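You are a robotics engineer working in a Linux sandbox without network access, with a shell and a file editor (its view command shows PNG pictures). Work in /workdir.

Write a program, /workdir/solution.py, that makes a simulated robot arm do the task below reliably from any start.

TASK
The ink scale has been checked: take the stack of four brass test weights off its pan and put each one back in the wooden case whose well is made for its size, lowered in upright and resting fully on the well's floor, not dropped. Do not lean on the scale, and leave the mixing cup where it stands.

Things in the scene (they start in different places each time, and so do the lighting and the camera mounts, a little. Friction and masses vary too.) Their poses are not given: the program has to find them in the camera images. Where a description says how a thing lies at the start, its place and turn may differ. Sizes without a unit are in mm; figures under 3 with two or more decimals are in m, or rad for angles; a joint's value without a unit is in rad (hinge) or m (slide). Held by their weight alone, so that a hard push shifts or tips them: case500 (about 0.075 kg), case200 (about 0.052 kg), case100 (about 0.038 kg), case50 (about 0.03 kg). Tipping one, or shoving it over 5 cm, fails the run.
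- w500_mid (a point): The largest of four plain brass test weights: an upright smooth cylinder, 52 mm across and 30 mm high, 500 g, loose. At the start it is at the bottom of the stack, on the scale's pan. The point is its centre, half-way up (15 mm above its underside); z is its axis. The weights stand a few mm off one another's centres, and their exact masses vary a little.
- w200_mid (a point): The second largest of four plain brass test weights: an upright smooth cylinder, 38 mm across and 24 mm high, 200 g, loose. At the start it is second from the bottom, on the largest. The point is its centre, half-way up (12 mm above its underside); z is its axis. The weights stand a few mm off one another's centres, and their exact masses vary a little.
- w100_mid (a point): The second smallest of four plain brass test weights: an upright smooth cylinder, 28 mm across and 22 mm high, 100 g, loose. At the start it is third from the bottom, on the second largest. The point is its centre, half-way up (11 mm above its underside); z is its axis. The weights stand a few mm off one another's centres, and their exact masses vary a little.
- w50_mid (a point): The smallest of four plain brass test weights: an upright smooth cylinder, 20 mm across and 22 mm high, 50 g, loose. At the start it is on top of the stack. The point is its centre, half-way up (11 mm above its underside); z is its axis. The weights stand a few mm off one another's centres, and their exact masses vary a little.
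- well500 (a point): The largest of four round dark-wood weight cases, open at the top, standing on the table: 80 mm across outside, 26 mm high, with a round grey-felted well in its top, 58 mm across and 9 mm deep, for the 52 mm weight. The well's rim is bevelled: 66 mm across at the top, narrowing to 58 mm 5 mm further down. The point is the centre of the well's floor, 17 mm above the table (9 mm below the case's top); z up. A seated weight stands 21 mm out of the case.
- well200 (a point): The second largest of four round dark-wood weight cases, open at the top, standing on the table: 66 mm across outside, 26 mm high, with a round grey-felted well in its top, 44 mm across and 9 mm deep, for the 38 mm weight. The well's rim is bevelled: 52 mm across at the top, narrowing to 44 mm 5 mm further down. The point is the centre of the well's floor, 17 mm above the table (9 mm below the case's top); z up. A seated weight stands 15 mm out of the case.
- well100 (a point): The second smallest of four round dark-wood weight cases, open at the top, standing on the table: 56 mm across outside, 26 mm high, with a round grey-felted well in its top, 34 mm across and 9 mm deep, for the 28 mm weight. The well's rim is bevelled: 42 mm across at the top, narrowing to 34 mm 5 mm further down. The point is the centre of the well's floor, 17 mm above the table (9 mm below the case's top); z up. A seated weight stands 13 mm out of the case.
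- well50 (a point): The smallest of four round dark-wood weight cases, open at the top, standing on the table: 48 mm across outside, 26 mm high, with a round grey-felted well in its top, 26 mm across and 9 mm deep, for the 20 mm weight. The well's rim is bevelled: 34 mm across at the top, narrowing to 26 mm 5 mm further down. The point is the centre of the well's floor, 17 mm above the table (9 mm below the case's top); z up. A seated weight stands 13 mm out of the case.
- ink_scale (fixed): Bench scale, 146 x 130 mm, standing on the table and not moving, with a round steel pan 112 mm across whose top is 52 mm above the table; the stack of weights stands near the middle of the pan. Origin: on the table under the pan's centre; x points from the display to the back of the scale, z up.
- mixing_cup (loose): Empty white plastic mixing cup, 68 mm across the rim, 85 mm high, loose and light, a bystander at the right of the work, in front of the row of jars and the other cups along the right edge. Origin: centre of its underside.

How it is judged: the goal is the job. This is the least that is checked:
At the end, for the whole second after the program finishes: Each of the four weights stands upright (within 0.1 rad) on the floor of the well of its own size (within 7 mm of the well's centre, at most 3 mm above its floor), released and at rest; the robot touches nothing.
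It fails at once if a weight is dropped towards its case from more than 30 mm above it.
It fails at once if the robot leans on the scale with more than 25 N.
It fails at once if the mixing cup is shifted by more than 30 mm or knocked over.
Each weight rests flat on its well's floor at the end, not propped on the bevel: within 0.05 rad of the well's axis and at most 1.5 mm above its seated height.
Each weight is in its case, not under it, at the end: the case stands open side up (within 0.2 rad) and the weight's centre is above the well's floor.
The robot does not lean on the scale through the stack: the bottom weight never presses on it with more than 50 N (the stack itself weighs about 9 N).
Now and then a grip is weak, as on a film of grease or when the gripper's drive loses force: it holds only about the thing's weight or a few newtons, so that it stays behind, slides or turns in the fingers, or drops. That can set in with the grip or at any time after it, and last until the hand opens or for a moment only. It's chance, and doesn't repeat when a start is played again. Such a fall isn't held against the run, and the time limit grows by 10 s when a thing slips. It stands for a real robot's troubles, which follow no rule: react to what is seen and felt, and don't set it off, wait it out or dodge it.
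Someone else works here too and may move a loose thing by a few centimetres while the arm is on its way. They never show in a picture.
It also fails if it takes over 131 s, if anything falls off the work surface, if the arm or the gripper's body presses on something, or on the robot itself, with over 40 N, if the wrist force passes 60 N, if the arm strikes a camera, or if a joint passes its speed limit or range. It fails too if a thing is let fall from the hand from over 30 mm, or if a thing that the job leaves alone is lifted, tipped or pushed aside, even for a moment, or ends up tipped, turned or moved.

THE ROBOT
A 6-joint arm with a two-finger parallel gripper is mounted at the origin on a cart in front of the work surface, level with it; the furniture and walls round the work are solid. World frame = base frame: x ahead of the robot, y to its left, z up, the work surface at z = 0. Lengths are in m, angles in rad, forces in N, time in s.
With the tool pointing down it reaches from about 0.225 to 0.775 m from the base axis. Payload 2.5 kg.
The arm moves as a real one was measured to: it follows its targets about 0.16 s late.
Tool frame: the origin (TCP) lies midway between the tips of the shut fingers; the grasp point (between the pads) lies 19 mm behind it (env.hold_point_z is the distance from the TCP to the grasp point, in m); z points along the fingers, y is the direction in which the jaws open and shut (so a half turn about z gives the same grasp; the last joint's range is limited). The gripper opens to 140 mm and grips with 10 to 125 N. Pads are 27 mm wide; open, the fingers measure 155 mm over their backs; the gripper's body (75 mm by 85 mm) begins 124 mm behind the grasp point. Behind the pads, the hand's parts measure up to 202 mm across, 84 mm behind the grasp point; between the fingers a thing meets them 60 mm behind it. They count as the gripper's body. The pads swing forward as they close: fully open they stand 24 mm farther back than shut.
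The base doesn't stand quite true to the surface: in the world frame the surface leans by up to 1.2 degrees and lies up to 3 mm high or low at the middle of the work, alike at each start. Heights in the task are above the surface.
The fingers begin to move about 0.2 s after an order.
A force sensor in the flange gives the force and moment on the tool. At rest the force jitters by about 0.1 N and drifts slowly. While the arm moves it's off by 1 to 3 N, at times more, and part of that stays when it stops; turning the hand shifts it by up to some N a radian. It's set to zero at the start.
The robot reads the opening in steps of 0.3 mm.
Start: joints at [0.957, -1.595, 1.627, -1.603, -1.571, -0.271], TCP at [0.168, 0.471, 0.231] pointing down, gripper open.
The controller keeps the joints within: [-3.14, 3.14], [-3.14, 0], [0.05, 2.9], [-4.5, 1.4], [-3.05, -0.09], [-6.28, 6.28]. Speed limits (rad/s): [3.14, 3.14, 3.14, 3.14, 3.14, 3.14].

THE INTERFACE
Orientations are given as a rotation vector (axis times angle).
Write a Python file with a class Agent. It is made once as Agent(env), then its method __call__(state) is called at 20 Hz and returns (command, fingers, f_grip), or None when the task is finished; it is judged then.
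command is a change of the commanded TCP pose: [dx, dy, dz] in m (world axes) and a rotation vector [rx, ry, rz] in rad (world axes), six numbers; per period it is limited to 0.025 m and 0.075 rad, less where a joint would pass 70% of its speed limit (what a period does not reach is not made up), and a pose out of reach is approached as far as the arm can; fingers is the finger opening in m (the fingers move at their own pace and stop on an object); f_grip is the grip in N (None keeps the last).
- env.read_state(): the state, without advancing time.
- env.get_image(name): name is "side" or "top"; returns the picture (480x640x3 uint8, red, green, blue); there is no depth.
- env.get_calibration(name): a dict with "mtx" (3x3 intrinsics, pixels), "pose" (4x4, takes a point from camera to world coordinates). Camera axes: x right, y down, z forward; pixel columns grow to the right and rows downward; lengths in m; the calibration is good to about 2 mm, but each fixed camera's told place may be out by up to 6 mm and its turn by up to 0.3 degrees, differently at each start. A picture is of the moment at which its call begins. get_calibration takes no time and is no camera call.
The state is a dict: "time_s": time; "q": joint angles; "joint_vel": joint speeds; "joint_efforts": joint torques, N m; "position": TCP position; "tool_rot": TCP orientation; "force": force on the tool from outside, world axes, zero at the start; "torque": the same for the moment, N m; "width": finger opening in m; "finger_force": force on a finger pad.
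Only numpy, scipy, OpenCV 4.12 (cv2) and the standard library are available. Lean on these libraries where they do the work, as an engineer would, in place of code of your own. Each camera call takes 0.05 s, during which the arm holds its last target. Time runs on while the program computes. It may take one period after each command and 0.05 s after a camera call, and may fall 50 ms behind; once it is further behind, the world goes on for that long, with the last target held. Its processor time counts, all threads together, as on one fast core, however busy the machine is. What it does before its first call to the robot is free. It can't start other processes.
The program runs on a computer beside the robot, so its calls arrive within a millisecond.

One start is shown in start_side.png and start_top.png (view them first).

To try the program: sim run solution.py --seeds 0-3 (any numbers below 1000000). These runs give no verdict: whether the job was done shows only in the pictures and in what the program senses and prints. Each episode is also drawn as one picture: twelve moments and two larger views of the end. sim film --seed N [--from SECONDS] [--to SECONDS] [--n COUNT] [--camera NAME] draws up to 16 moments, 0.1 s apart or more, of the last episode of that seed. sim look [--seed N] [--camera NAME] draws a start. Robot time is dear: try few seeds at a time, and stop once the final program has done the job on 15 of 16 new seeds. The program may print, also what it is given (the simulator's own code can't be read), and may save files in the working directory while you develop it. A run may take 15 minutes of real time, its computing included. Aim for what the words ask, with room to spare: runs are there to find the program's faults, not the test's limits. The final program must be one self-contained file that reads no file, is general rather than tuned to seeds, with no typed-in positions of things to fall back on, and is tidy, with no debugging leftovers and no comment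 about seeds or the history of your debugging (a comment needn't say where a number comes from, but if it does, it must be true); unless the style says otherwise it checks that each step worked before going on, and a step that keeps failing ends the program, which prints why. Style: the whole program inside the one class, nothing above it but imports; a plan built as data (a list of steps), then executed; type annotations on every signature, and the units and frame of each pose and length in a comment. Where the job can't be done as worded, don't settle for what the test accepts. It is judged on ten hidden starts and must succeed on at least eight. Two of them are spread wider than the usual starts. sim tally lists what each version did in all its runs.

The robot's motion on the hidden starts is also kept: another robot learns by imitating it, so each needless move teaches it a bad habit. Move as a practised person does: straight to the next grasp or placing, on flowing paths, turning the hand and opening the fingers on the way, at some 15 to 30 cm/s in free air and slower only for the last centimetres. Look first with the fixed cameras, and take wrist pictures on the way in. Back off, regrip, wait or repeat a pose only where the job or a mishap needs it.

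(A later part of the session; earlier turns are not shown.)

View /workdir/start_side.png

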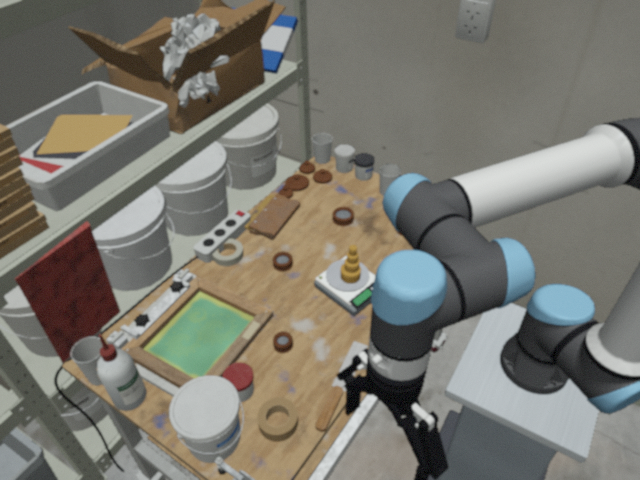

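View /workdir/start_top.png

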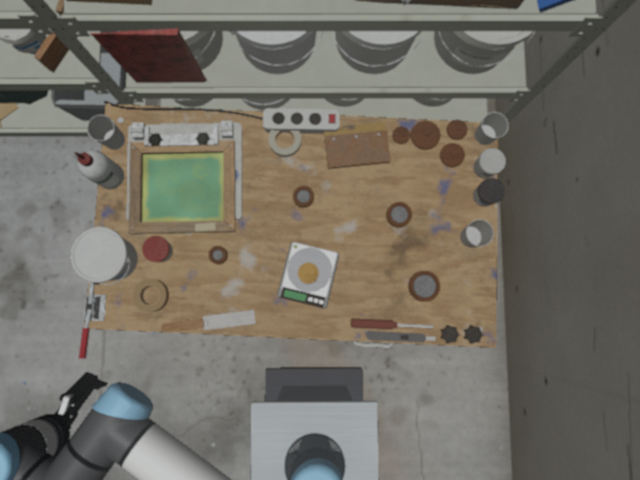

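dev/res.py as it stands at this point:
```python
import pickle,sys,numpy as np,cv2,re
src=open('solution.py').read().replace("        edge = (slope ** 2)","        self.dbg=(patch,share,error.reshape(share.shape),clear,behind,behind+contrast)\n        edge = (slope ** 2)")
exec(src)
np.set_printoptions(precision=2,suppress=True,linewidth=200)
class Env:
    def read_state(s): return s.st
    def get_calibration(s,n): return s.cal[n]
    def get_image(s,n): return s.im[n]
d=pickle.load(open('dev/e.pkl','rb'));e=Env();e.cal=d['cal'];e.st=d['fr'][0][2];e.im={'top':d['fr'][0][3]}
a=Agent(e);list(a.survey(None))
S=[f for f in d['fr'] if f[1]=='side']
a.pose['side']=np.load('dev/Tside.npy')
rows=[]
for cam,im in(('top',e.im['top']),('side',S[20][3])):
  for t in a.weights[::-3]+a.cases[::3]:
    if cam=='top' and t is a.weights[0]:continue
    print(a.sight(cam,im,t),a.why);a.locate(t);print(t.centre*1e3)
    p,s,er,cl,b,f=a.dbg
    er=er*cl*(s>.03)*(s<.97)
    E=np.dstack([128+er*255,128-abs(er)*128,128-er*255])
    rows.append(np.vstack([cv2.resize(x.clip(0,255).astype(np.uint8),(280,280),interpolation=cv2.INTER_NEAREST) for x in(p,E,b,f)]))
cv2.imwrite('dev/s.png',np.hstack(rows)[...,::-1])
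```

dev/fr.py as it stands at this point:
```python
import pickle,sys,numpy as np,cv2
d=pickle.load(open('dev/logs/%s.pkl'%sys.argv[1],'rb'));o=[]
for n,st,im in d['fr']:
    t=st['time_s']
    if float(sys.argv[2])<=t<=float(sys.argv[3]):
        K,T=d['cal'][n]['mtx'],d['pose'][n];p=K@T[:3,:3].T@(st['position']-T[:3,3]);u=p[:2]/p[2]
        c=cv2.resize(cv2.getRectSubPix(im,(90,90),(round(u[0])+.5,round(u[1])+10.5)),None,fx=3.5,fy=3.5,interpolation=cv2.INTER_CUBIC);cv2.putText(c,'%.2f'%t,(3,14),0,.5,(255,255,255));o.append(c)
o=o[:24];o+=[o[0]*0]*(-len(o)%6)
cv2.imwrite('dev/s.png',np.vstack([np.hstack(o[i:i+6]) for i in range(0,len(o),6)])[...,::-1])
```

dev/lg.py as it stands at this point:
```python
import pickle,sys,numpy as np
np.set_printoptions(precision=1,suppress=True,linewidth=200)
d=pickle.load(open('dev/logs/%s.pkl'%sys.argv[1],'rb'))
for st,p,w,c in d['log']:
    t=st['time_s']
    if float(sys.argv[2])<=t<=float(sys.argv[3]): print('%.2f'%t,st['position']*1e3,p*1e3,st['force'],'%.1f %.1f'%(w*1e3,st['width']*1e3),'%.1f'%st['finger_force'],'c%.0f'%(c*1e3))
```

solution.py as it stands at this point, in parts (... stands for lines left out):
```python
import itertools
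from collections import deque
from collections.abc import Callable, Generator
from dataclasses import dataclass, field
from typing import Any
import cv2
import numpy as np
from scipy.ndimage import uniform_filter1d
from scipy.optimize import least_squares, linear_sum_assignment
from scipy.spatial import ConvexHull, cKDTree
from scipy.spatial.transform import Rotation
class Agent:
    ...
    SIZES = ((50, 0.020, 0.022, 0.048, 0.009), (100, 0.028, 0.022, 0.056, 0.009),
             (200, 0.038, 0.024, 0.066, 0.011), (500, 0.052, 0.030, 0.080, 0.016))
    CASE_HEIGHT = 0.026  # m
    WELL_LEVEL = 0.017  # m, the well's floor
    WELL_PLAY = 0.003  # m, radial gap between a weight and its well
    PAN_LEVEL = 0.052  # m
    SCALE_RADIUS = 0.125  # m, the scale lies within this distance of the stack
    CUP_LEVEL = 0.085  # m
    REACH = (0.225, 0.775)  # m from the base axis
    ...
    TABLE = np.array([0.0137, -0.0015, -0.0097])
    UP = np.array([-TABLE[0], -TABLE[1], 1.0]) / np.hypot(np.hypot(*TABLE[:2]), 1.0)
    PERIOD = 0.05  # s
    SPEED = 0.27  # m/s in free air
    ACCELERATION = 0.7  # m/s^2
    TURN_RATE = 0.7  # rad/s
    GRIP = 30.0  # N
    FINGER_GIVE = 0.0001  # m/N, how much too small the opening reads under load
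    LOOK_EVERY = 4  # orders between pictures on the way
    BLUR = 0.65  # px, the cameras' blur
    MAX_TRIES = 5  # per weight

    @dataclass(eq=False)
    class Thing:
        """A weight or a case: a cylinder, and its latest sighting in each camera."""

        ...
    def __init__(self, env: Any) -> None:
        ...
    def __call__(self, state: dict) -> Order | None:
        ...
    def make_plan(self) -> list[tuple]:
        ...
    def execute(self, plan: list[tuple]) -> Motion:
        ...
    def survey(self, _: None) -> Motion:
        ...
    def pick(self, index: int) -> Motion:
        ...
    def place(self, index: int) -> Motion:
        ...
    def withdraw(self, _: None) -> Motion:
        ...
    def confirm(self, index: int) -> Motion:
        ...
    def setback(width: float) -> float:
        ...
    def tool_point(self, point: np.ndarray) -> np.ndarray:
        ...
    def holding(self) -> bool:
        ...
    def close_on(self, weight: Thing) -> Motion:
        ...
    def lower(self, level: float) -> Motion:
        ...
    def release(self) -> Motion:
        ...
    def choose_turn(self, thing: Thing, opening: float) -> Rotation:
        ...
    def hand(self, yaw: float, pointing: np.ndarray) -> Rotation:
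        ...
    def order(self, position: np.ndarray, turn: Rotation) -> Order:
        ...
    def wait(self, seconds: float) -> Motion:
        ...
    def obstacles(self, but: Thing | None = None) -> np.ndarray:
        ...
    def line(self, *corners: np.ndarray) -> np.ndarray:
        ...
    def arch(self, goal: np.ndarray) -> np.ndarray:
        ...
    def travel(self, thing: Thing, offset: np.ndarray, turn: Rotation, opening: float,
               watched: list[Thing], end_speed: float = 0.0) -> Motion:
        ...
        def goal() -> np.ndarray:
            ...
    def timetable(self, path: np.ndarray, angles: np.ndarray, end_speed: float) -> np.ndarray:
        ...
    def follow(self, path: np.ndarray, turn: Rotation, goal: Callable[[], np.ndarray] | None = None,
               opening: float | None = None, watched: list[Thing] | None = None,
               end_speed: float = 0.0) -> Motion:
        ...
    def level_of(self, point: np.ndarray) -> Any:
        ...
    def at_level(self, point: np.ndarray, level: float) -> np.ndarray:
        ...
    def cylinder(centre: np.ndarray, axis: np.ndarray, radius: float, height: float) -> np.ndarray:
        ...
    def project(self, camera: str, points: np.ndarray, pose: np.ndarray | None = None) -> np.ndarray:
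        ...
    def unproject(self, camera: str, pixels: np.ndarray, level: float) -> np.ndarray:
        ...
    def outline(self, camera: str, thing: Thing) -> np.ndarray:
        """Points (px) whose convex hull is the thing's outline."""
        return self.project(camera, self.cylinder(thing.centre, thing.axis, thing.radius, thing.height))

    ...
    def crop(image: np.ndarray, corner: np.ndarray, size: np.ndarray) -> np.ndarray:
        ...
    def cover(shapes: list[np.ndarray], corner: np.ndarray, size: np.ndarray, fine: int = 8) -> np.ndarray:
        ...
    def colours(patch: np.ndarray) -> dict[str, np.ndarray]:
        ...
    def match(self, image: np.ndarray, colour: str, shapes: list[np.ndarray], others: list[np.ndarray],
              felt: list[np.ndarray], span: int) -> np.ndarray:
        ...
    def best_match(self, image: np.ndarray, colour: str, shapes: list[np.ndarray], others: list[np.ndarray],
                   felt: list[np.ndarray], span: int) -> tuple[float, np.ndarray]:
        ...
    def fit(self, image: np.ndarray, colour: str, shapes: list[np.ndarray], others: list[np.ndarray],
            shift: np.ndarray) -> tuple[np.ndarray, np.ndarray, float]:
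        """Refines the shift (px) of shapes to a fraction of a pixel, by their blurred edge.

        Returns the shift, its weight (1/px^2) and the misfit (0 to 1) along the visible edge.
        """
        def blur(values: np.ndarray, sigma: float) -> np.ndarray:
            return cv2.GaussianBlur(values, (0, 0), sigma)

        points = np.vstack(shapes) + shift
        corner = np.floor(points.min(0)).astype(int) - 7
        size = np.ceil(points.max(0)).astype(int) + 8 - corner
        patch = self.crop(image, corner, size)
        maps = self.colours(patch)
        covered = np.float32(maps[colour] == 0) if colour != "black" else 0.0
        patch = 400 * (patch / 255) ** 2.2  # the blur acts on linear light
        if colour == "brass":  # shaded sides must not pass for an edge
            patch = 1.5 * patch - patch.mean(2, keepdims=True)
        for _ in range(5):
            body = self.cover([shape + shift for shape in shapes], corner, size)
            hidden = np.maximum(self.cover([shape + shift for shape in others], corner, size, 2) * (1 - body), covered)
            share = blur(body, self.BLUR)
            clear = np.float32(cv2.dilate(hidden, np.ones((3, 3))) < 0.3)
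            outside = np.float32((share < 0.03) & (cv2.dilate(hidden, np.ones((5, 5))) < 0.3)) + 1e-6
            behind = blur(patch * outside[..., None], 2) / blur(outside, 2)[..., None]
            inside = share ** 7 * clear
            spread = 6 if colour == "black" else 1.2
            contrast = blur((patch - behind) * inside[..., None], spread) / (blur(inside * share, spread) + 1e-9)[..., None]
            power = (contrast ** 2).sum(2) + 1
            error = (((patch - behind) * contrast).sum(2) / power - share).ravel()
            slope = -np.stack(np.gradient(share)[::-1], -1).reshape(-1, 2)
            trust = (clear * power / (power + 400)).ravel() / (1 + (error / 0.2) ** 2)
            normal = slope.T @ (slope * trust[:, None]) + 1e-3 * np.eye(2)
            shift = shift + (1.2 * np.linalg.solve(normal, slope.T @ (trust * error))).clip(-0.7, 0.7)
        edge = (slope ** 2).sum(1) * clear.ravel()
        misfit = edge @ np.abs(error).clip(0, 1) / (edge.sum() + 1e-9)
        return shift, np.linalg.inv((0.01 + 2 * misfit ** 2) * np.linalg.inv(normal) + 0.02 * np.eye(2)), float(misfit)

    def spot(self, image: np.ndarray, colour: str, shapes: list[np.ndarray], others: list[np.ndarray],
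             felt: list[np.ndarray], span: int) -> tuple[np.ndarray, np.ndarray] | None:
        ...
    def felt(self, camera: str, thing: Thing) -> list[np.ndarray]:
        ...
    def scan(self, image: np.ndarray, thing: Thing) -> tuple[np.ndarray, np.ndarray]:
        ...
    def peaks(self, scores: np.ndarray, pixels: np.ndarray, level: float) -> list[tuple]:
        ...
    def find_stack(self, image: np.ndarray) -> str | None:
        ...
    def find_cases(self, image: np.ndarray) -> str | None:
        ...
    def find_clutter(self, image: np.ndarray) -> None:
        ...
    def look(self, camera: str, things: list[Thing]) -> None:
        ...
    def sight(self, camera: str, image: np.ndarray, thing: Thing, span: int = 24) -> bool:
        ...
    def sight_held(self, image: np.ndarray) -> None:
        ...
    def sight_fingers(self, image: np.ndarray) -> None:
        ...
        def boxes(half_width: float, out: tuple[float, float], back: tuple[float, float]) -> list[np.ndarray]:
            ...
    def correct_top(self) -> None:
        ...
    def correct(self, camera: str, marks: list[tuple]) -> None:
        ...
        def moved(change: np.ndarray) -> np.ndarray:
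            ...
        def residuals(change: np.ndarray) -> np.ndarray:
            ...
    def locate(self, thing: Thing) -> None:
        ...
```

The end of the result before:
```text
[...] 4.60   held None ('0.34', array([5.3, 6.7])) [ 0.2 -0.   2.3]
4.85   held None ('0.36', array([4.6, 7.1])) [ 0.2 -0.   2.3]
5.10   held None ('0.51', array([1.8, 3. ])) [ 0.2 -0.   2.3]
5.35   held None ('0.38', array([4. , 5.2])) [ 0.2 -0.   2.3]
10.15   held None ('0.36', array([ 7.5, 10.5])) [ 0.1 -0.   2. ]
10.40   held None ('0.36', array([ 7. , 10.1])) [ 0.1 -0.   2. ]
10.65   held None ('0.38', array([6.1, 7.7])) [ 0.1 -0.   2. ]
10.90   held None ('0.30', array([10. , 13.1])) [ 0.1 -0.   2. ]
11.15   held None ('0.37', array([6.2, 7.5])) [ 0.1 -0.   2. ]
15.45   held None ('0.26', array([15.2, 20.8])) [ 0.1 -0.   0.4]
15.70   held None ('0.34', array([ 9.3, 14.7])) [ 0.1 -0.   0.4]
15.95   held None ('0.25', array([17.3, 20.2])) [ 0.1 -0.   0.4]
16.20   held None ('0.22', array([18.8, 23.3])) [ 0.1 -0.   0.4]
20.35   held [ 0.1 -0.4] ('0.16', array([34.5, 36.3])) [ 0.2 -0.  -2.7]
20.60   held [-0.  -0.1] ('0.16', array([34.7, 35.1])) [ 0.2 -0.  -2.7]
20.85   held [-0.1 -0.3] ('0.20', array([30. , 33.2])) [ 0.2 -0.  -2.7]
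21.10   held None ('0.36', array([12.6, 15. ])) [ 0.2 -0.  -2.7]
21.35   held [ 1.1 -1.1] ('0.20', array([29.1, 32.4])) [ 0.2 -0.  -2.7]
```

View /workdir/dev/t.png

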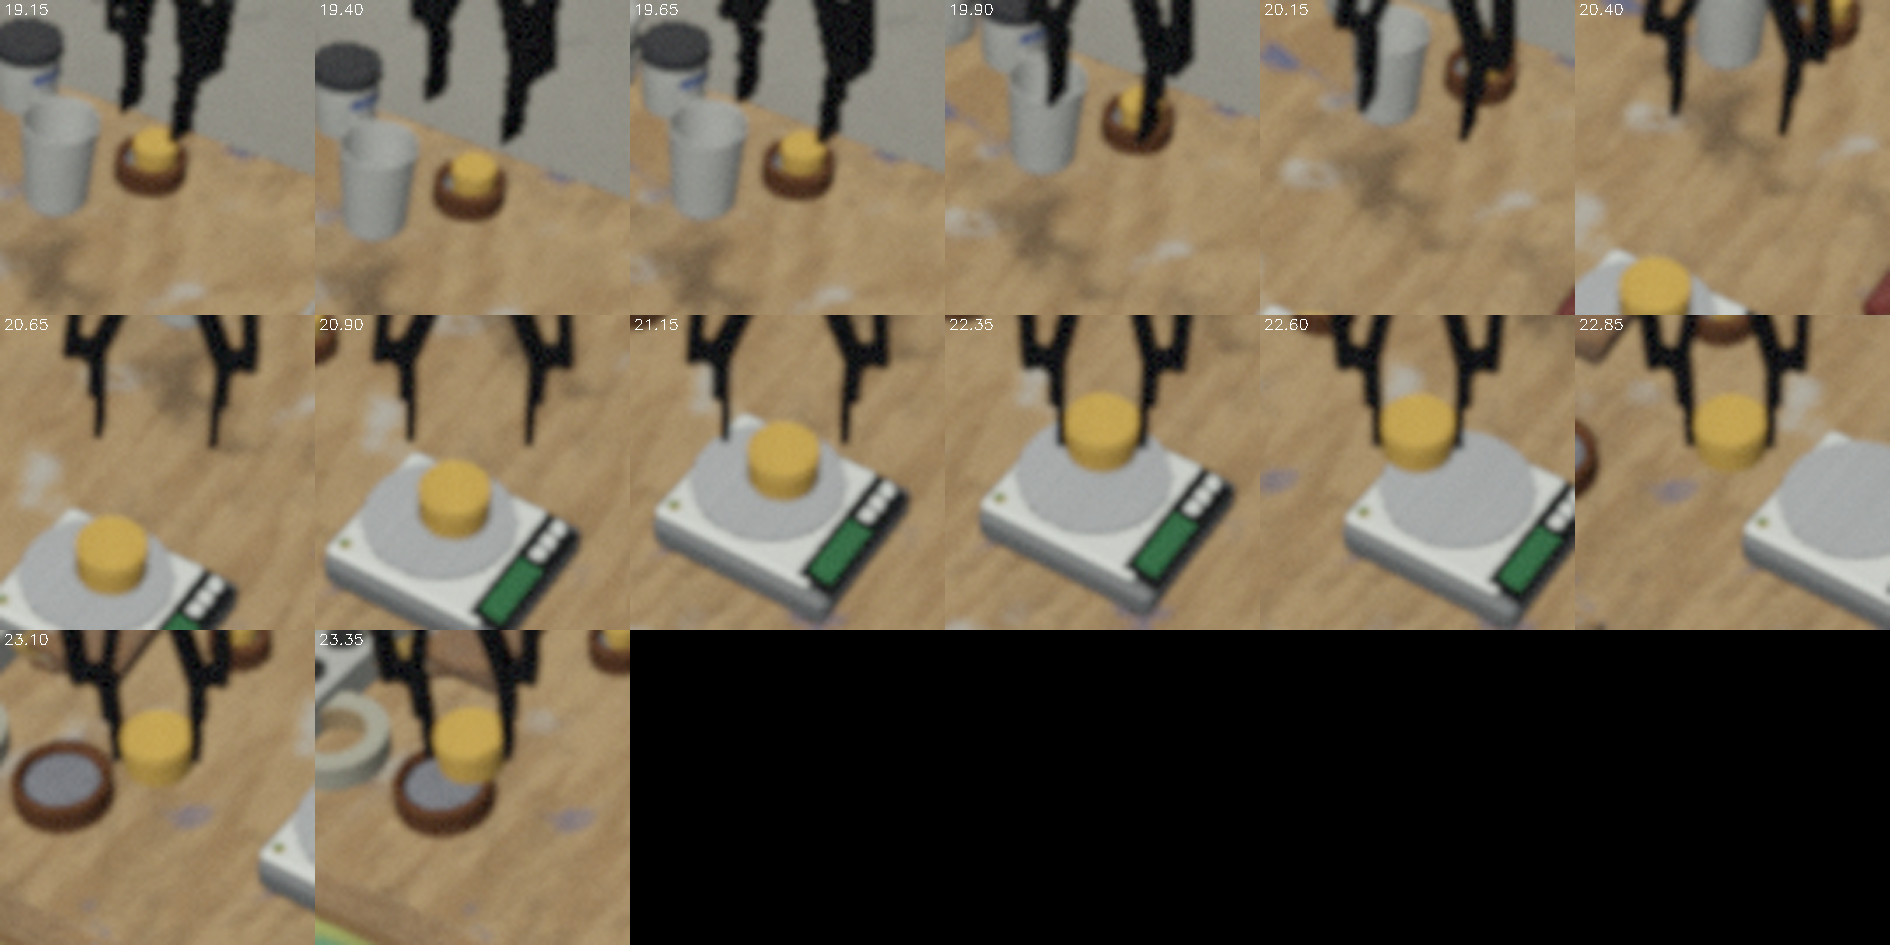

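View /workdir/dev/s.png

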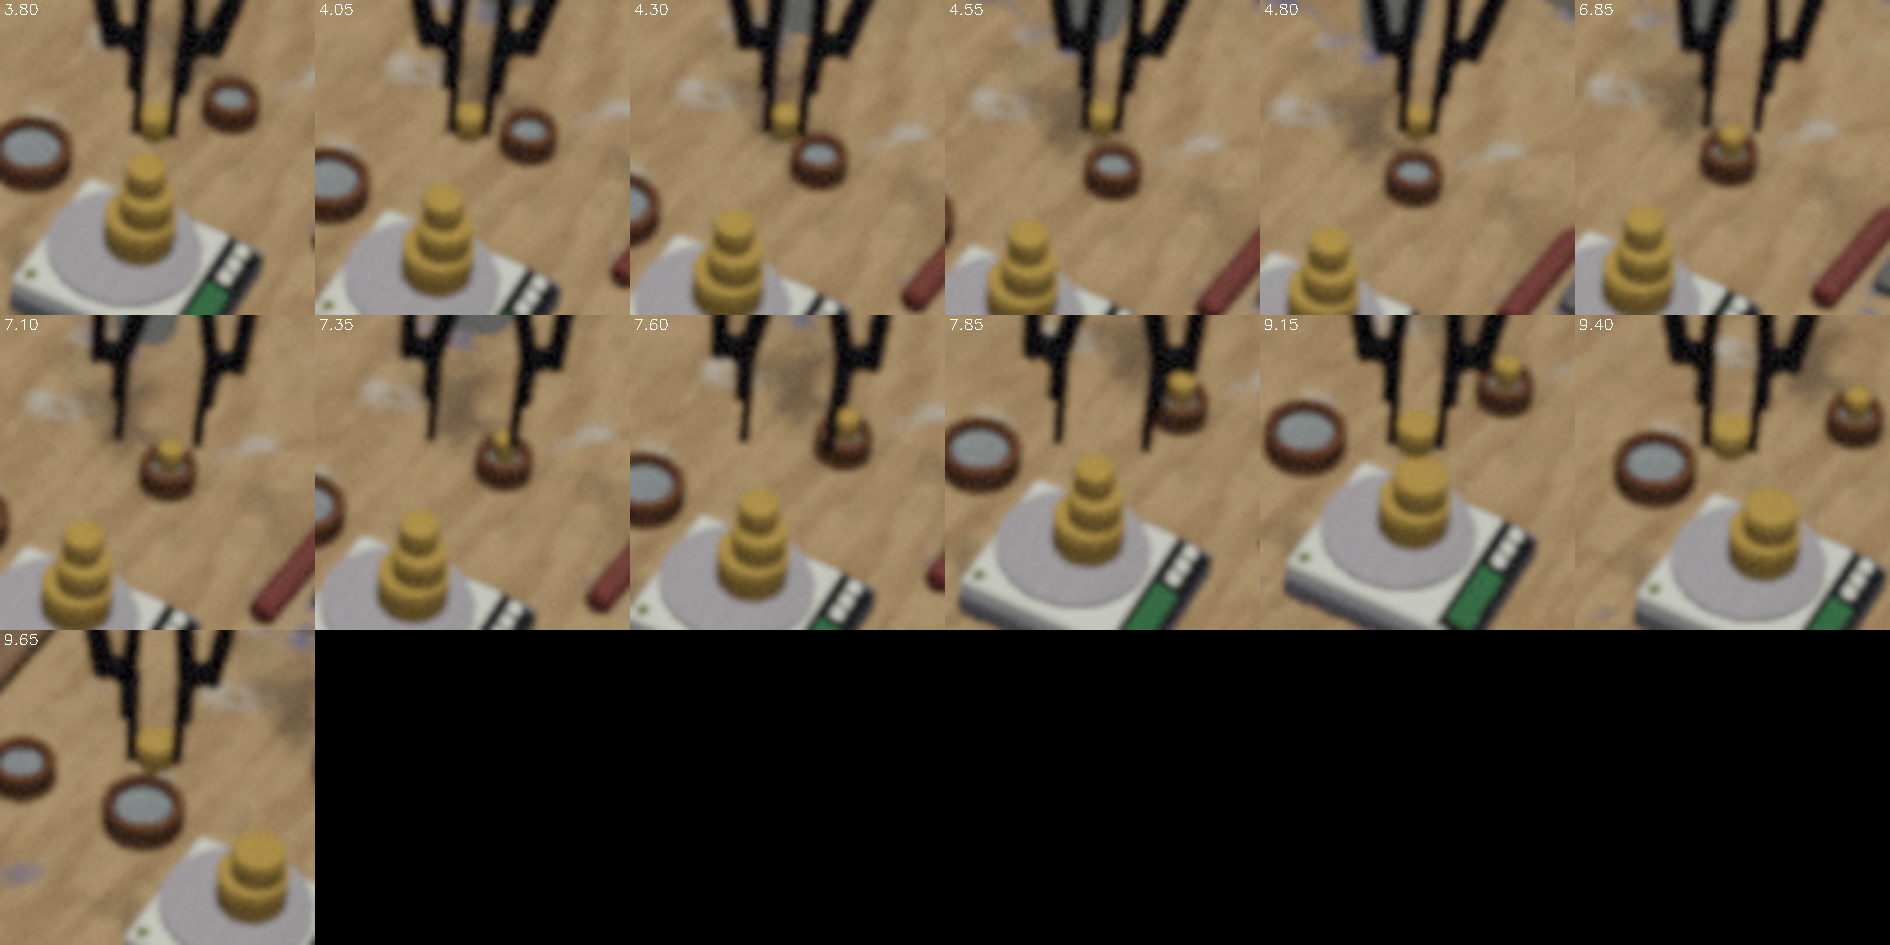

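```bash
cd /workdir; cat > dev/res.py <<'E'
import pickle,sys,numpy as np,cv2,re
src=open('solution.py').read().replace("        edge = (slope ** 2)","        self.dbg=(self.crop(image,corner,size),share,error.reshape(share.shape),clear,behind,behind+contrast)\n        edge = (slope ** 2)")
exec(src)
np.set_printoptions(precision=2,suppress=True,linewidth=200)
class Env:
    def read_state(s): return s.st
    def get_calibration(s,n): return s.cal[n]
    def get_image(s,n): return s.im[n]
d=pickle.load(open('dev/logs/0615.pkl','rb'));e=Env();e.cal=d['cal'];e.st=d['fr'][0][1];e.im={'top':d['fr'][0][2]}
a=Agent(e);list(a.survey(None))
for n,st,im in d['fr'][1:]:
    a.state=st;a.opening=st['width'];a.why=None
    if st['finger_force']<1:
        a.sight_fingers(im)
        if a.why:print('%.2f'%st['time_s'],st['position'],a.why, a.marks[-1][1]-a.project('side',a.marks[-1][0],a.told['side']['pose']) if a.marks else '')
rows=[]
for tt,t in ((22.6,a.cases[3]),(22.85,a.cases[3]),(23.1,a.cases[3]),(22.6,a.cases[0]),(22.6,a.cases[2])):
    im=[f[2] for f in d['fr'] if abs(f[1]['time_s']-tt)<.01][0]
    print(a.sight('side',im,t),a.why)
    p,s,er,cl,b,f=a.dbg
    er=er*cl*(s>.03)*(s<.97)
    E=np.dstack([128+er*255,128-abs(er)*128,128-er*255])
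    rows.append(np.vstack([cv2.resize(x.clip(0,255).astype(np.uint8),(280,280),interpolation=cv2.INTER_NEAREST) for x in(p,E,b,f)]))
cv2.imwrite('dev/s.png',np.hstack(rows)[...,::-1])
E
python3 dev/res.py
```

View /workdir/dev/s.png

```text
0.55 [0.19 0.44 0.23] (0.77, array([-4.18,  2.55]), 0.25, array([13.77, 23.26])) 
0.80 [0.22 0.39 0.22] (0.77, array([-4.8 ,  1.95]), 0.22, array([18.23, 26.59])) 
1.05 [0.26 0.34 0.21] (0.78, array([-4.35,  2.41]), 0.1, array([33.52, 42.58])) [-4.35  2.41]
1.30 [0.3  0.28 0.21] (0.81, array([-0.25,  0.31]), 0.11, array([30.37, 41.  ])) [-4.4   2.59]
1.55 [0.33 0.23 0.2 ] (0.71, array([-0.12,  0.18]), 0.1, array([31.77, 42.51])) [-4.26  2.55]
1.80 [0.37 0.18 0.19] (0.55, array([ 0.35, -0.86]), 0.16, array([17.07, 34.57])) [-3.74  1.58]
2.05 [0.4  0.13 0.19] (0.68, array([-0.32, -0.67]), 0.14, array([15.87, 37.01])) [-4.16  1.48]
2.30 [0.44 0.08 0.18] (0.68, array([-0.17,  0.58]), 0.1, array([24.86, 41.05])) [-4.07  2.34]
2.55 [0.46 0.04 0.17] (0.67, array([-0.19, -0.01]), 0.07, array([28.89, 43.69])) [-4.13  2.03]
2.80 [0.47 0.03 0.15] (0.67, array([-0.2 , -0.19]), 0.07, array([28.99, 43.88])) [-4.18  1.82]
3.05 [0.47 0.01 0.15] (0.67, array([ 0.03, -0.02]), 0.06, array([30.9 , 44.55])) [-4.    1.91]
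7.35 [0.51 0.22 0.05] (0.71, array([ 0.02, -1.6 ]), 0.1, array([21.88, 40.93])) [-4.02  0.58]
7.60 [0.5  0.18 0.08] (0.71, array([-0.2 ,  0.15]), 0.06, array([33.16, 44.31])) [-4.24  2.08]
7.85 [0.49 0.12 0.12] (0.69, array([-0.05,  0.13]), 0.06, array([31.98, 44.6 ])) [-4.12  2.08]
8.10 [0.48 0.07 0.14] (0.64, array([-0.3 ,  0.06]), 0.1, array([24.96, 40.63])) [-4.36  2.  ]
8.35 [0.48 0.02 0.15] (0.67, array([-0.24,  0.07]), 0.07, array([29.67, 43.94])) [-4.31  1.98]
12.80 [ 0.69 -0.13  0.06] (0.6, array([ 0.47, -0.88]), 0.08, array([24.22, 41.91])) [-3.5   0.78]
13.05 [ 0.66 -0.11  0.07] (0.6, array([0.13, 0.12]), 0.08, array([23.95, 41.32])) [-3.75  1.67]
13.30 [ 0.6  -0.08  0.1 ] (0.63, array([ 0.01, -1.03]), 0.16, array([10.72, 32.64])) [-3.88  0.63]
13.55 [ 0.55 -0.04  0.12] (0.62, array([0.02, 0.01]), 0.07, array([27.75, 42.8 ])) [-3.92  1.7 ]
13.80 [ 0.5  -0.01  0.12] (0.66, array([-0.19, -0.22]), 0.05, array([33.12, 45.22])) [-4.17  1.56]
14.05 [0.48 0.01 0.12] (0.67, array([-0.07,  0.29]), 0.07, array([28.84, 43.81])) [-4.09  2.06]
19.65 [ 0.52 -0.34  0.1 ] (0.73, array([0.11, 0.04]), 0.07, array([36.83, 45.04])) [-3.76  1.55]
19.90 [ 0.51 -0.28  0.1 ] (0.66, array([ 0.38, -1.55]), 0.18, array([14.4 , 30.44])) [-3.47  0.02]
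20.15 [ 0.5  -0.21  0.1 ] (0.71, array([0.15, 0.06]), 0.06, array([35.1 , 45.57])) [-3.7   1.61]
20.40 [ 0.5  -0.14  0.1 ] (0.7, array([ 0.01, -0.06]), 0.07, array([30.17, 44.15])) [-3.86  1.55]
20.65 [ 0.49 -0.07  0.1 ] (0.68, array([0.1 , 0.05]), 0.08, array([26.34, 42.59])) [-3.81  1.72]
20.90 [ 0.48 -0.01  0.1 ] (0.68, array([0.08, 0.02]), 0.06, array([29.79, 43.98])) [-3.87  1.76]
21.15 [0.48 0.01 0.09] (0.67, array([ 0.08, -0.12]), 0.08, array([26.64, 42.69])) [-3.87  1.64]
True (0.72, 0.13, array([41., 42.]))
False (0.7, 0.23, array([29., 31.]))
False (0.7, 0.25, array([27., 29.]))
False (0.34,)
False (0.33,)
```

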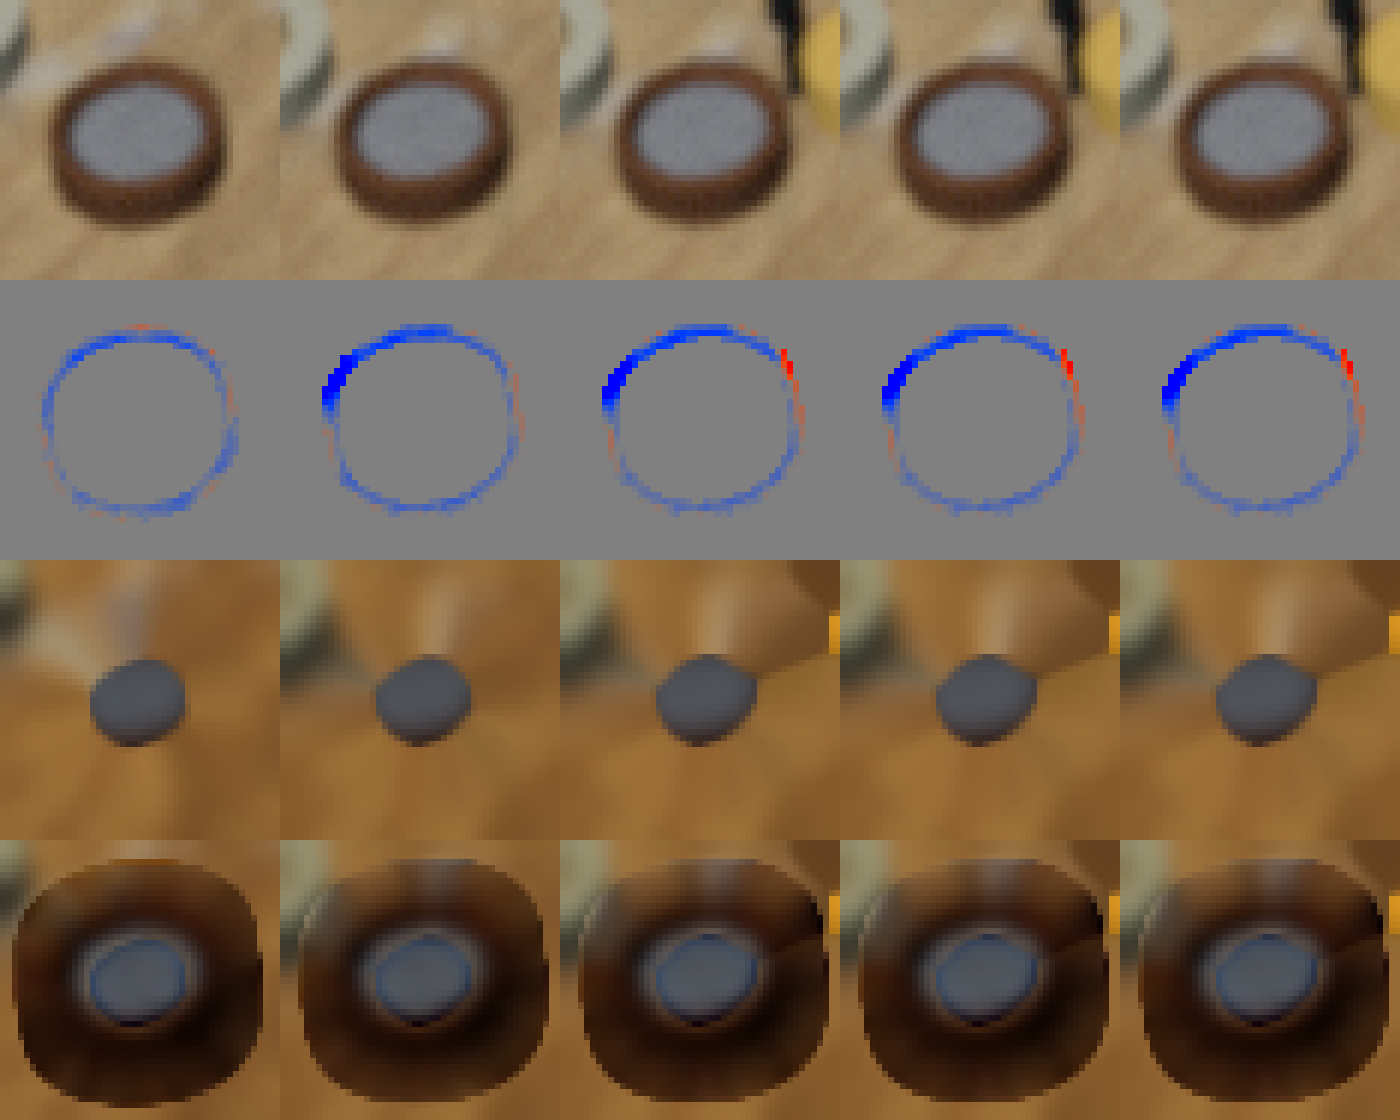

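```bash
cd /workdir; cat > dev/bench.py <<'E'
import pickle,sys,numpy as np,cv2,re,glob
from collections import defaultdict
np.set_printoptions(precision=2,suppress=True,linewidth=200)
class Env:
    def read_state(s): return s.st
    def get_calibration(s,n): return s.cal[n]
    def get_image(s,n): return s.im[n]
D=[pickle.load(open('dev/logs/%s.pkl'%t,'rb')) for t in ('0615','1767','3403','3788')]
def run(name,*reps):
    src=open('solution.py').read()
    for a,b in reps:
        assert a in src,a; src=src.replace(a,b)
    g={'__name__':'__main__'};exec(src,g);fr=[];cm=[];cd=[];tw=[];fm=[];wm=[];dis=[]
    for d in D:
        e=Env();e.cal=d['cal'];e.st=d['fr'][0][1];e.im={'top':d['fr'][0][2]}
        a=g['Agent'](e);list(a.survey(None))
        for n,st,im in d['fr'][1:]:
            a.state=st;a.opening=st['width'];a.why=None
            if st['finger_force']<1:
                a.sight_fingers(im)
                if a.why: fm.append(a.why[2])
        fr+=[m[1]-a.project('side',m[0]) for m in a.marks]
        P=[]
        for t in a.cases+a.weights[-1:]:
            o=[]
            for n,st,im in d['fr'][1:15]:
                a.state=dict(st,time_s=5);t.views.pop('side',0)
                if a.sight('side',im,t): o.append([*t.views['side'][0],a.why[1]])
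            if len(o)>3:
                o=np.array(o);m=np.median(o,0);(cm if t.colour=='wood' else wm).append(m[2]);cd+=list(abs(o-m)[:,:2].max(1));a.pairs[t.name]=(t.level,(m[:2],np.eye(2)*40),t.views['top'])
        a.correct_top()
        dis+=[(a.unproject('side',s[0],l)-a.unproject('top',t[0],l))[:2]*1e3 for k,(l,s,t) in a.pairs.items()]
        if '500 g weight' in a.pairs: tw.append(dis[list(a.pairs).index('500 g weight')-len(a.pairs)])
    fr=abs(np.array(fr));print(name,'| fingers n',len(fr),'mis %.3f'%np.median(fm),np.percentile(fr,(50,90,100),axis=0).T.ravel(),'| case mis %.3f w %.3f'%(np.mean(cm),np.mean(wm)),np.percentile(cd,(90,100)),'| dis %.2f'%np.sqrt(np.mean(np.square(dis))),np.mean(tw,0))
if __name__=='__main__':
    run('base')
    band=("np.float32((share < 0.03) & (","np.float32((share < 0.03) & (blur(body, 1.2) > 0.004) & (")
    sg=lambda s:("outside[..., None], 2) / blur(outside, 2)","outside[..., None], %s) / blur(outside, %s)"%(s,s))
    run('s1.2',sg(1.2));run('s1.0',sg(1.0));run('band2',band);run('band1.3',band,sg(1.3))
    ch=lambda t,b:("        return self.project(camera, self.cylinder(thing.centre, thing.axis, thing.radius, thing.height))","        t,b=(%s,%s) if thing.colour=='wood' else (0,0)\n        return self.project(camera, np.vstack([self.cylinder(thing.centre+thing.axis*(b-t)/2, thing.axis, thing.radius, thing.height-t-b),self.cylinder(thing.centre, thing.axis, thing.radius-max(t,b), thing.height)]))"%(t,b))
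    for t,b in((.001,0),(.002,0),(.003,0),(.001,.001),(.002,.002),(.002,.001)):run('ch %s %s'%(t,b),sg(1.2),ch(t,b))
    for v in (.55,.8):run('blur %s'%v,sg(1.2),("BLUR = 0.65","BLUR = %s"%v))
    for v in (".0",".7","1.3"):run('lum %s'%v,sg(1.2),("1.5 * patch - patch","1.5 * patch - %s*patch"%v))
E
OMP_NUM_THREADS=1 python3 dev/bench.py
```

```text
base | fingers n 91 mis 0.090 [0.09 0.26 0.49 0.17 0.63 1.47] | case mis 0.136 w 0.094 [ 0.26 12.69] | dis 10.58 [ 1.04 -1.64]
s1.2 | fingers n 77 mis 0.140 [0.1  0.26 0.56 0.16 0.62 1.46] | case mis 0.135 w 0.085 [ 0.26 23.97] | dis 20.37 [ 0.89 -1.74]
s1.0 | fingers n 55 mis 0.180 [0.08 0.21 0.35 0.15 0.49 0.63] | case mis 0.129 w 0.083 [ 0.19 24.82] | dis 3.77 [ 0.73 -1.53]
band2 | fingers n 91 mis 0.100 [0.11 0.25 0.48 0.17 0.69 1.71] | case mis 0.134 w 0.085 [ 0.26 12.65] | dis 10.56 [ 0.97 -1.69]
band1.3 | fingers n 81 mis 0.130 [0.09 0.25 0.52 0.16 0.61 1.59] | case mis 0.136 w 0.086 [ 0.27 12.53] | dis 10.55 [ 0.88 -1.75]
ch 0.001 0 | fingers n 77 mis 0.140 [0.1  0.26 0.56 0.16 0.62 1.46] | case mis 0.117 w 0.085 [ 0.22 24.7 ] | dis 3.65 [ 0.74 -1.63]
ch 0.002 0 | fingers n 77 mis 0.140 [0.1  0.26 0.56 0.16 0.62 1.46] | case mis 0.101 w 0.085 [ 0.19 24.86] | dis 3.62 [ 0.64 -1.42]
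ch 0.003 0 | fingers n 77 mis 0.140 [0.1  0.26 0.56 0.16 0.62 1.46] | case mis 0.088 w 0.085 [ 0.16 25.01] | dis 3.59 [ 0.52 -1.15]
ch 0.001 0.001 | fingers n 77 mis 0.140 [0.1  0.26 0.56 0.16 0.62 1.46] | case mis 0.103 w 0.085 [ 0.19 24.86] | dis 3.68 [ 0.91 -2.07]
ch 0.002 0.002 | fingers n 77 mis 0.140 [0.1  0.26 0.56 0.16 0.62 1.46] | case mis 0.078 w 0.085 [ 0.13 25.09] | dis 3.67 [ 0.93 -2.14]
ch 0.002 0.001 | fingers n 77 mis 0.140 [0.1  0.26 0.56 0.16 0.62 1.46] | case mis 0.087 w 0.085 [ 0.16 25.  ] | dis 3.65 [ 0.79 -1.79]
blur 0.55 | fingers n 78 mis 0.140 [0.09 0.27 0.49 0.16 0.65 1.59] | case mis 0.144 w 0.100 [ 0.24 24.49] | dis 3.66 [ 0.82 -1.72]
blur 0.8 | fingers n 71 mis 0.140 [0.09 0.26 0.33 0.19 0.65 1.23] | case mis 0.132 w 0.080 [ 0.27 24.19] | dis 20.41 [ 0.9  -1.82]
lum .0 | fingers n 77 mis 0.140 [0.1  0.26 0.56 0.16 0.62 1.46] | case mis 0.135 w 0.083 [ 0.26 23.97] | dis 20.38 [ 1.05 -1.48]
lum .7 | fingers n 77 mis 0.140 [0.1  0.26 0.56 0.16 0.62 1.46] | case mis 0.135 w 0.078 [ 0.26 23.97] | dis 20.38 [ 0.94 -1.65]
lum 1.3 | fingers n 77 mis 0.140 [0.1  0.26 0.56 0.16 0.62 1.46] | case mis 0.135 w 0.103 [ 0.26 23.97] | dis 20.37 [ 0.86 -1.89]
```

```bash
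cd /workdir; cat > dev/bench2.py <<'E'
from bench import *
import bench
def run2(name,*reps):
    src=open('solution.py').read()
    for a,b in reps:
        assert a in src,a; src=src.replace(a,b)
    g={'__name__':'__main__'};exec(src,g);out=[];mis=[];cm=[]
    for d,tt in zip((D[0],D[1],D[3]),((19.1,20.7),(18.2,19),(17.3,18.2))):
        e=Env();e.cal=d['cal'];e.st=d['fr'][0][1];e.im={'top':d['fr'][0][2]}
        a=g['Agent'](e);list(a.survey(None));a.pose['side']=d['pose']['side'];a.marks=[1]
        for t in a.cases:
            o=[]
            for n,st,im in d['fr'][1:18]:
                a.state=dict(st,time_s=5);t.views.pop('side',0)
                if a.sight('side',im,t): o.append([*t.views['side'][0],a.why[1]])
            a.pairs.pop(t.name,0)
            if len(o)>3:
                o=np.array(o);m=np.median(o,0);cm.append(m[2])
                if name=='base':print(t.name,abs(o-m).max(0),len(o))
                if not(d is D[3] and t is a.cases[3]):a.pairs[t.name]=(t.level,(m[:2],np.eye(2)*400),t.views['top'])
        a.correct_top();w=a.weights[3];o=[]
        a.locate(w)
        for x in a.weights[:3]:x.centre=x.centre+1
        for n,st,im in d['fr']:
            if tt[0]<st['time_s']<tt[1]:
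                w.views.pop('side',0)
                if a.sight('side',im,w):o.append([*w.views['side'][0],a.why[1]])
        m=np.median(o,0);mis.append(m[2]);out.append((a.unproject('side',m[:2],w.level)-w.centre)[:2]*1e3)
    print(name,np.array(out).ravel(),'w mis %.3f c mis %.3f'%(np.mean(mis),np.mean(cm)))
ch=lambda *v:("        return self.project(camera, self.cylinder(thing.centre, thing.axis, thing.radius, thing.height))","        t,b=(%s,%s) if thing.colour=='wood' else (%s,%s)\n        return self.project(camera, np.vstack([self.cylinder(thing.centre+thing.axis*(b-t)/2, thing.axis, thing.radius, thing.height-t-b),self.cylinder(thing.centre, thing.axis, thing.radius-max(t,b), thing.height)]))"%tuple(x/1e3 for x in v))
band=("np.float32((share < 0.03) & (","np.float32((share < 0.03) & (blur(body, 1.2) > 0.004) & (")
run2('base')
for v in ((2,2,0,0),(2,2,1,1),(2,2,2,2),(3,3,1,1),(2,1,1,1),(3,0,1,1)):
    for l in ('0','.7','1'):run2(str(v)+l,band,ch(*v),("1.5 * patch - patch","1.5 * patch - %s*patch"%l))
E
OMP_NUM_THREADS=1 python3 dev/bench2.py
```

```text
50 g case [0.04 0.11 0.01] 16
100 g case [0.04 0.07 0.01] 13
200 g case [0.16 0.9  0.01] 9
500 g case [0.46 0.55 0.02] 17
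50 g case [0.42 0.36 0.08] 9
100 g case [0.33 0.65 0.06] 11
200 g case [0.07 0.25 0.01] 17
500 g case [0.1  0.24 0.01] 17
numpy/_core/fromnumeric.py:3860: RuntimeWarning: Mean of empty slice.
  return _methods._mean(a, axis=axis, dtype=dtype,
numpy/_core/_methods.py:144: RuntimeWarning: invalid value encountered in scalar divide
  ret = ret.dtype.type(ret / rcount)
Traceback (most recent call last):
  File "/workdir/dev/bench2.py", line 32, in <module>
    run2('base')
    ~~~~^^^^^^^^
  File "/workdir/dev/bench2.py", line 28, in run2
    m=np.median(o,0);mis.append(m[2]);out.append((a.unproject('side',m[:2],w.level)-w.centre)[:2]*1e3)
                                ~^^^
IndexError: invalid index to scalar variable.
```

```bash
cd /workdir; for t in 1767 3788; do grep -E "500 g weight" dev/logs/$t.txt | cut -c1-140; done; python3 dev/fr.py 1767 17 22
```

View /workdir/dev/s.png

```text
0.00   sight top 500 g weight True (0.69, 0.06, array([45., 46.])) ('0.06', array([45.4, 45.6])) [456.8  77.5  63.4]
18.25   sight side 500 g weight False (0.66, 0.26, array([21., 26.])) ('0.26', array([20.9, 26.3])) 
18.50   sight side 500 g weight False (0.67, 0.25, array([21., 27.])) ('0.25', array([21.3, 27.3])) 
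18.75   sight side 500 g weight False (0.67, 0.25, array([21., 28.])) ('0.25', array([21.3, 27.9])) 
19.00   sight side 500 g weight False (0.66, 0.24, array([23., 29.])) ('0.24', array([23. , 28.6])) 
19.25   sight side 500 g weight False (0.67, 0.24, array([22., 28.])) ('0.24', array([22.1, 28.3])) 
19.90 grip 500 g weight None w 50.1 ff 29.6 [460.9  71.9  60.8] [ 0.2 -0.  -2.7]
23.90   sight side 500 g weight True (0.79, 0.21, array([28., 28.])) ('0.21', array([27.8, 28.4])) [464.  276.5  28.2]
0.00   sight top 500 g weight True (0.69, 0.06, array([46., 46.])) ('0.06', array([45.9, 46. ])) [448.3   5.4  63.4]
17.35   sight side 500 g weight True (0.71, 0.13, array([38., 40.])) ('0.13', array([37.7, 39.5])) [448.1  10.8  63.4]
17.60   sight side 500 g weight True (0.71, 0.13, array([38., 40.])) ('0.13', array([38.2, 39.8])) [448.2  10.6  63.4]
17.85   sight side 500 g weight True (0.71, 0.13, array([38., 40.])) ('0.13', array([38.3, 39.6])) [448.1  10.8  63.4]
18.10   sight side 500 g weight True (0.72, 0.13, array([38., 40.])) ('0.13', array([38.3, 39.5])) [448.2  10.9  63.4]
18.95 grip 500 g weight None w 50.1 ff 29.5 [448.4  11.2  60.7] [ 0.2 -0.  -2.7]
23.10   sight side 500 g weight False (0.8, 0.3, array([15., 17.])) ('0.30', array([15.5, 17.3]))
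```

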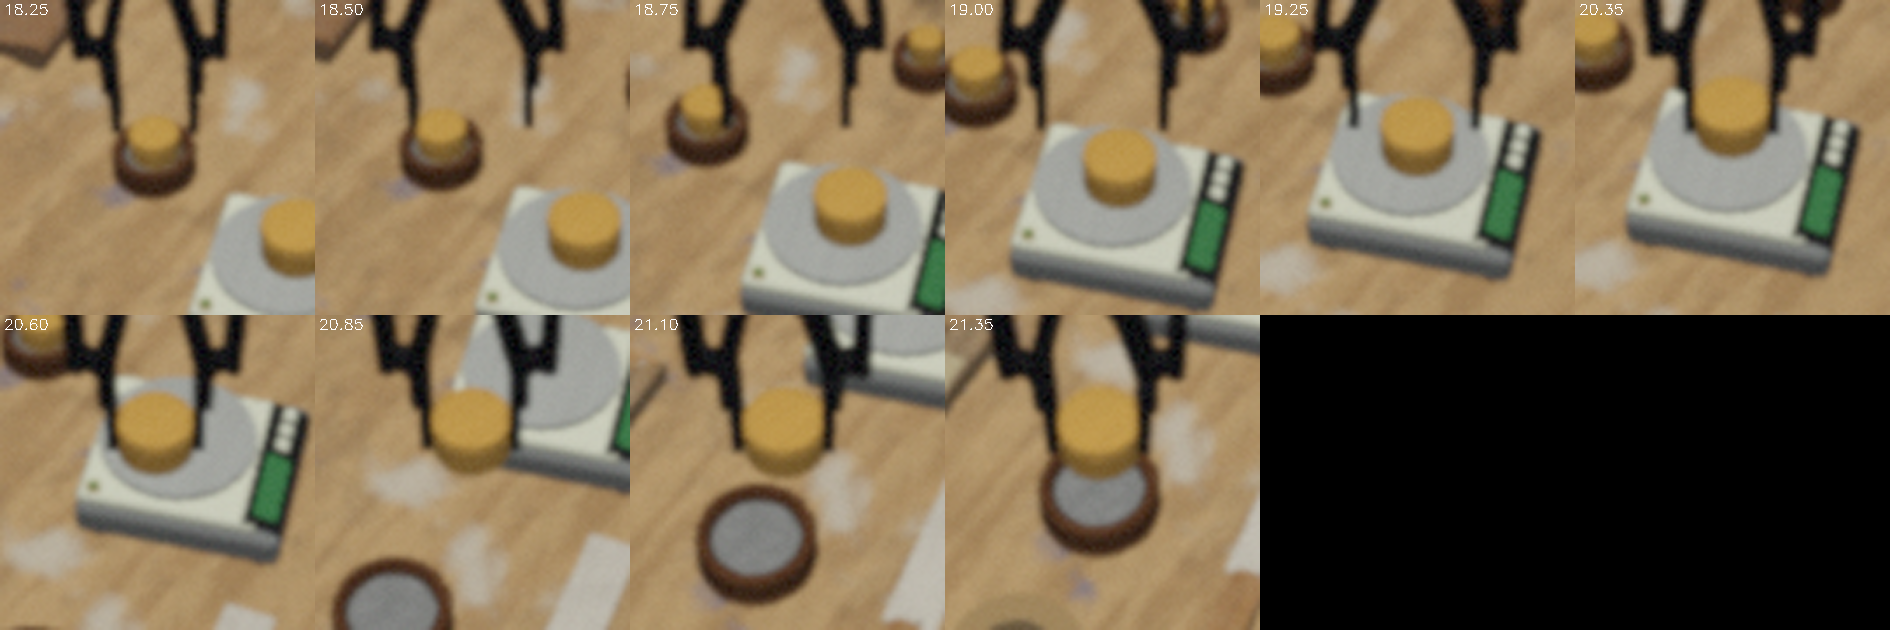

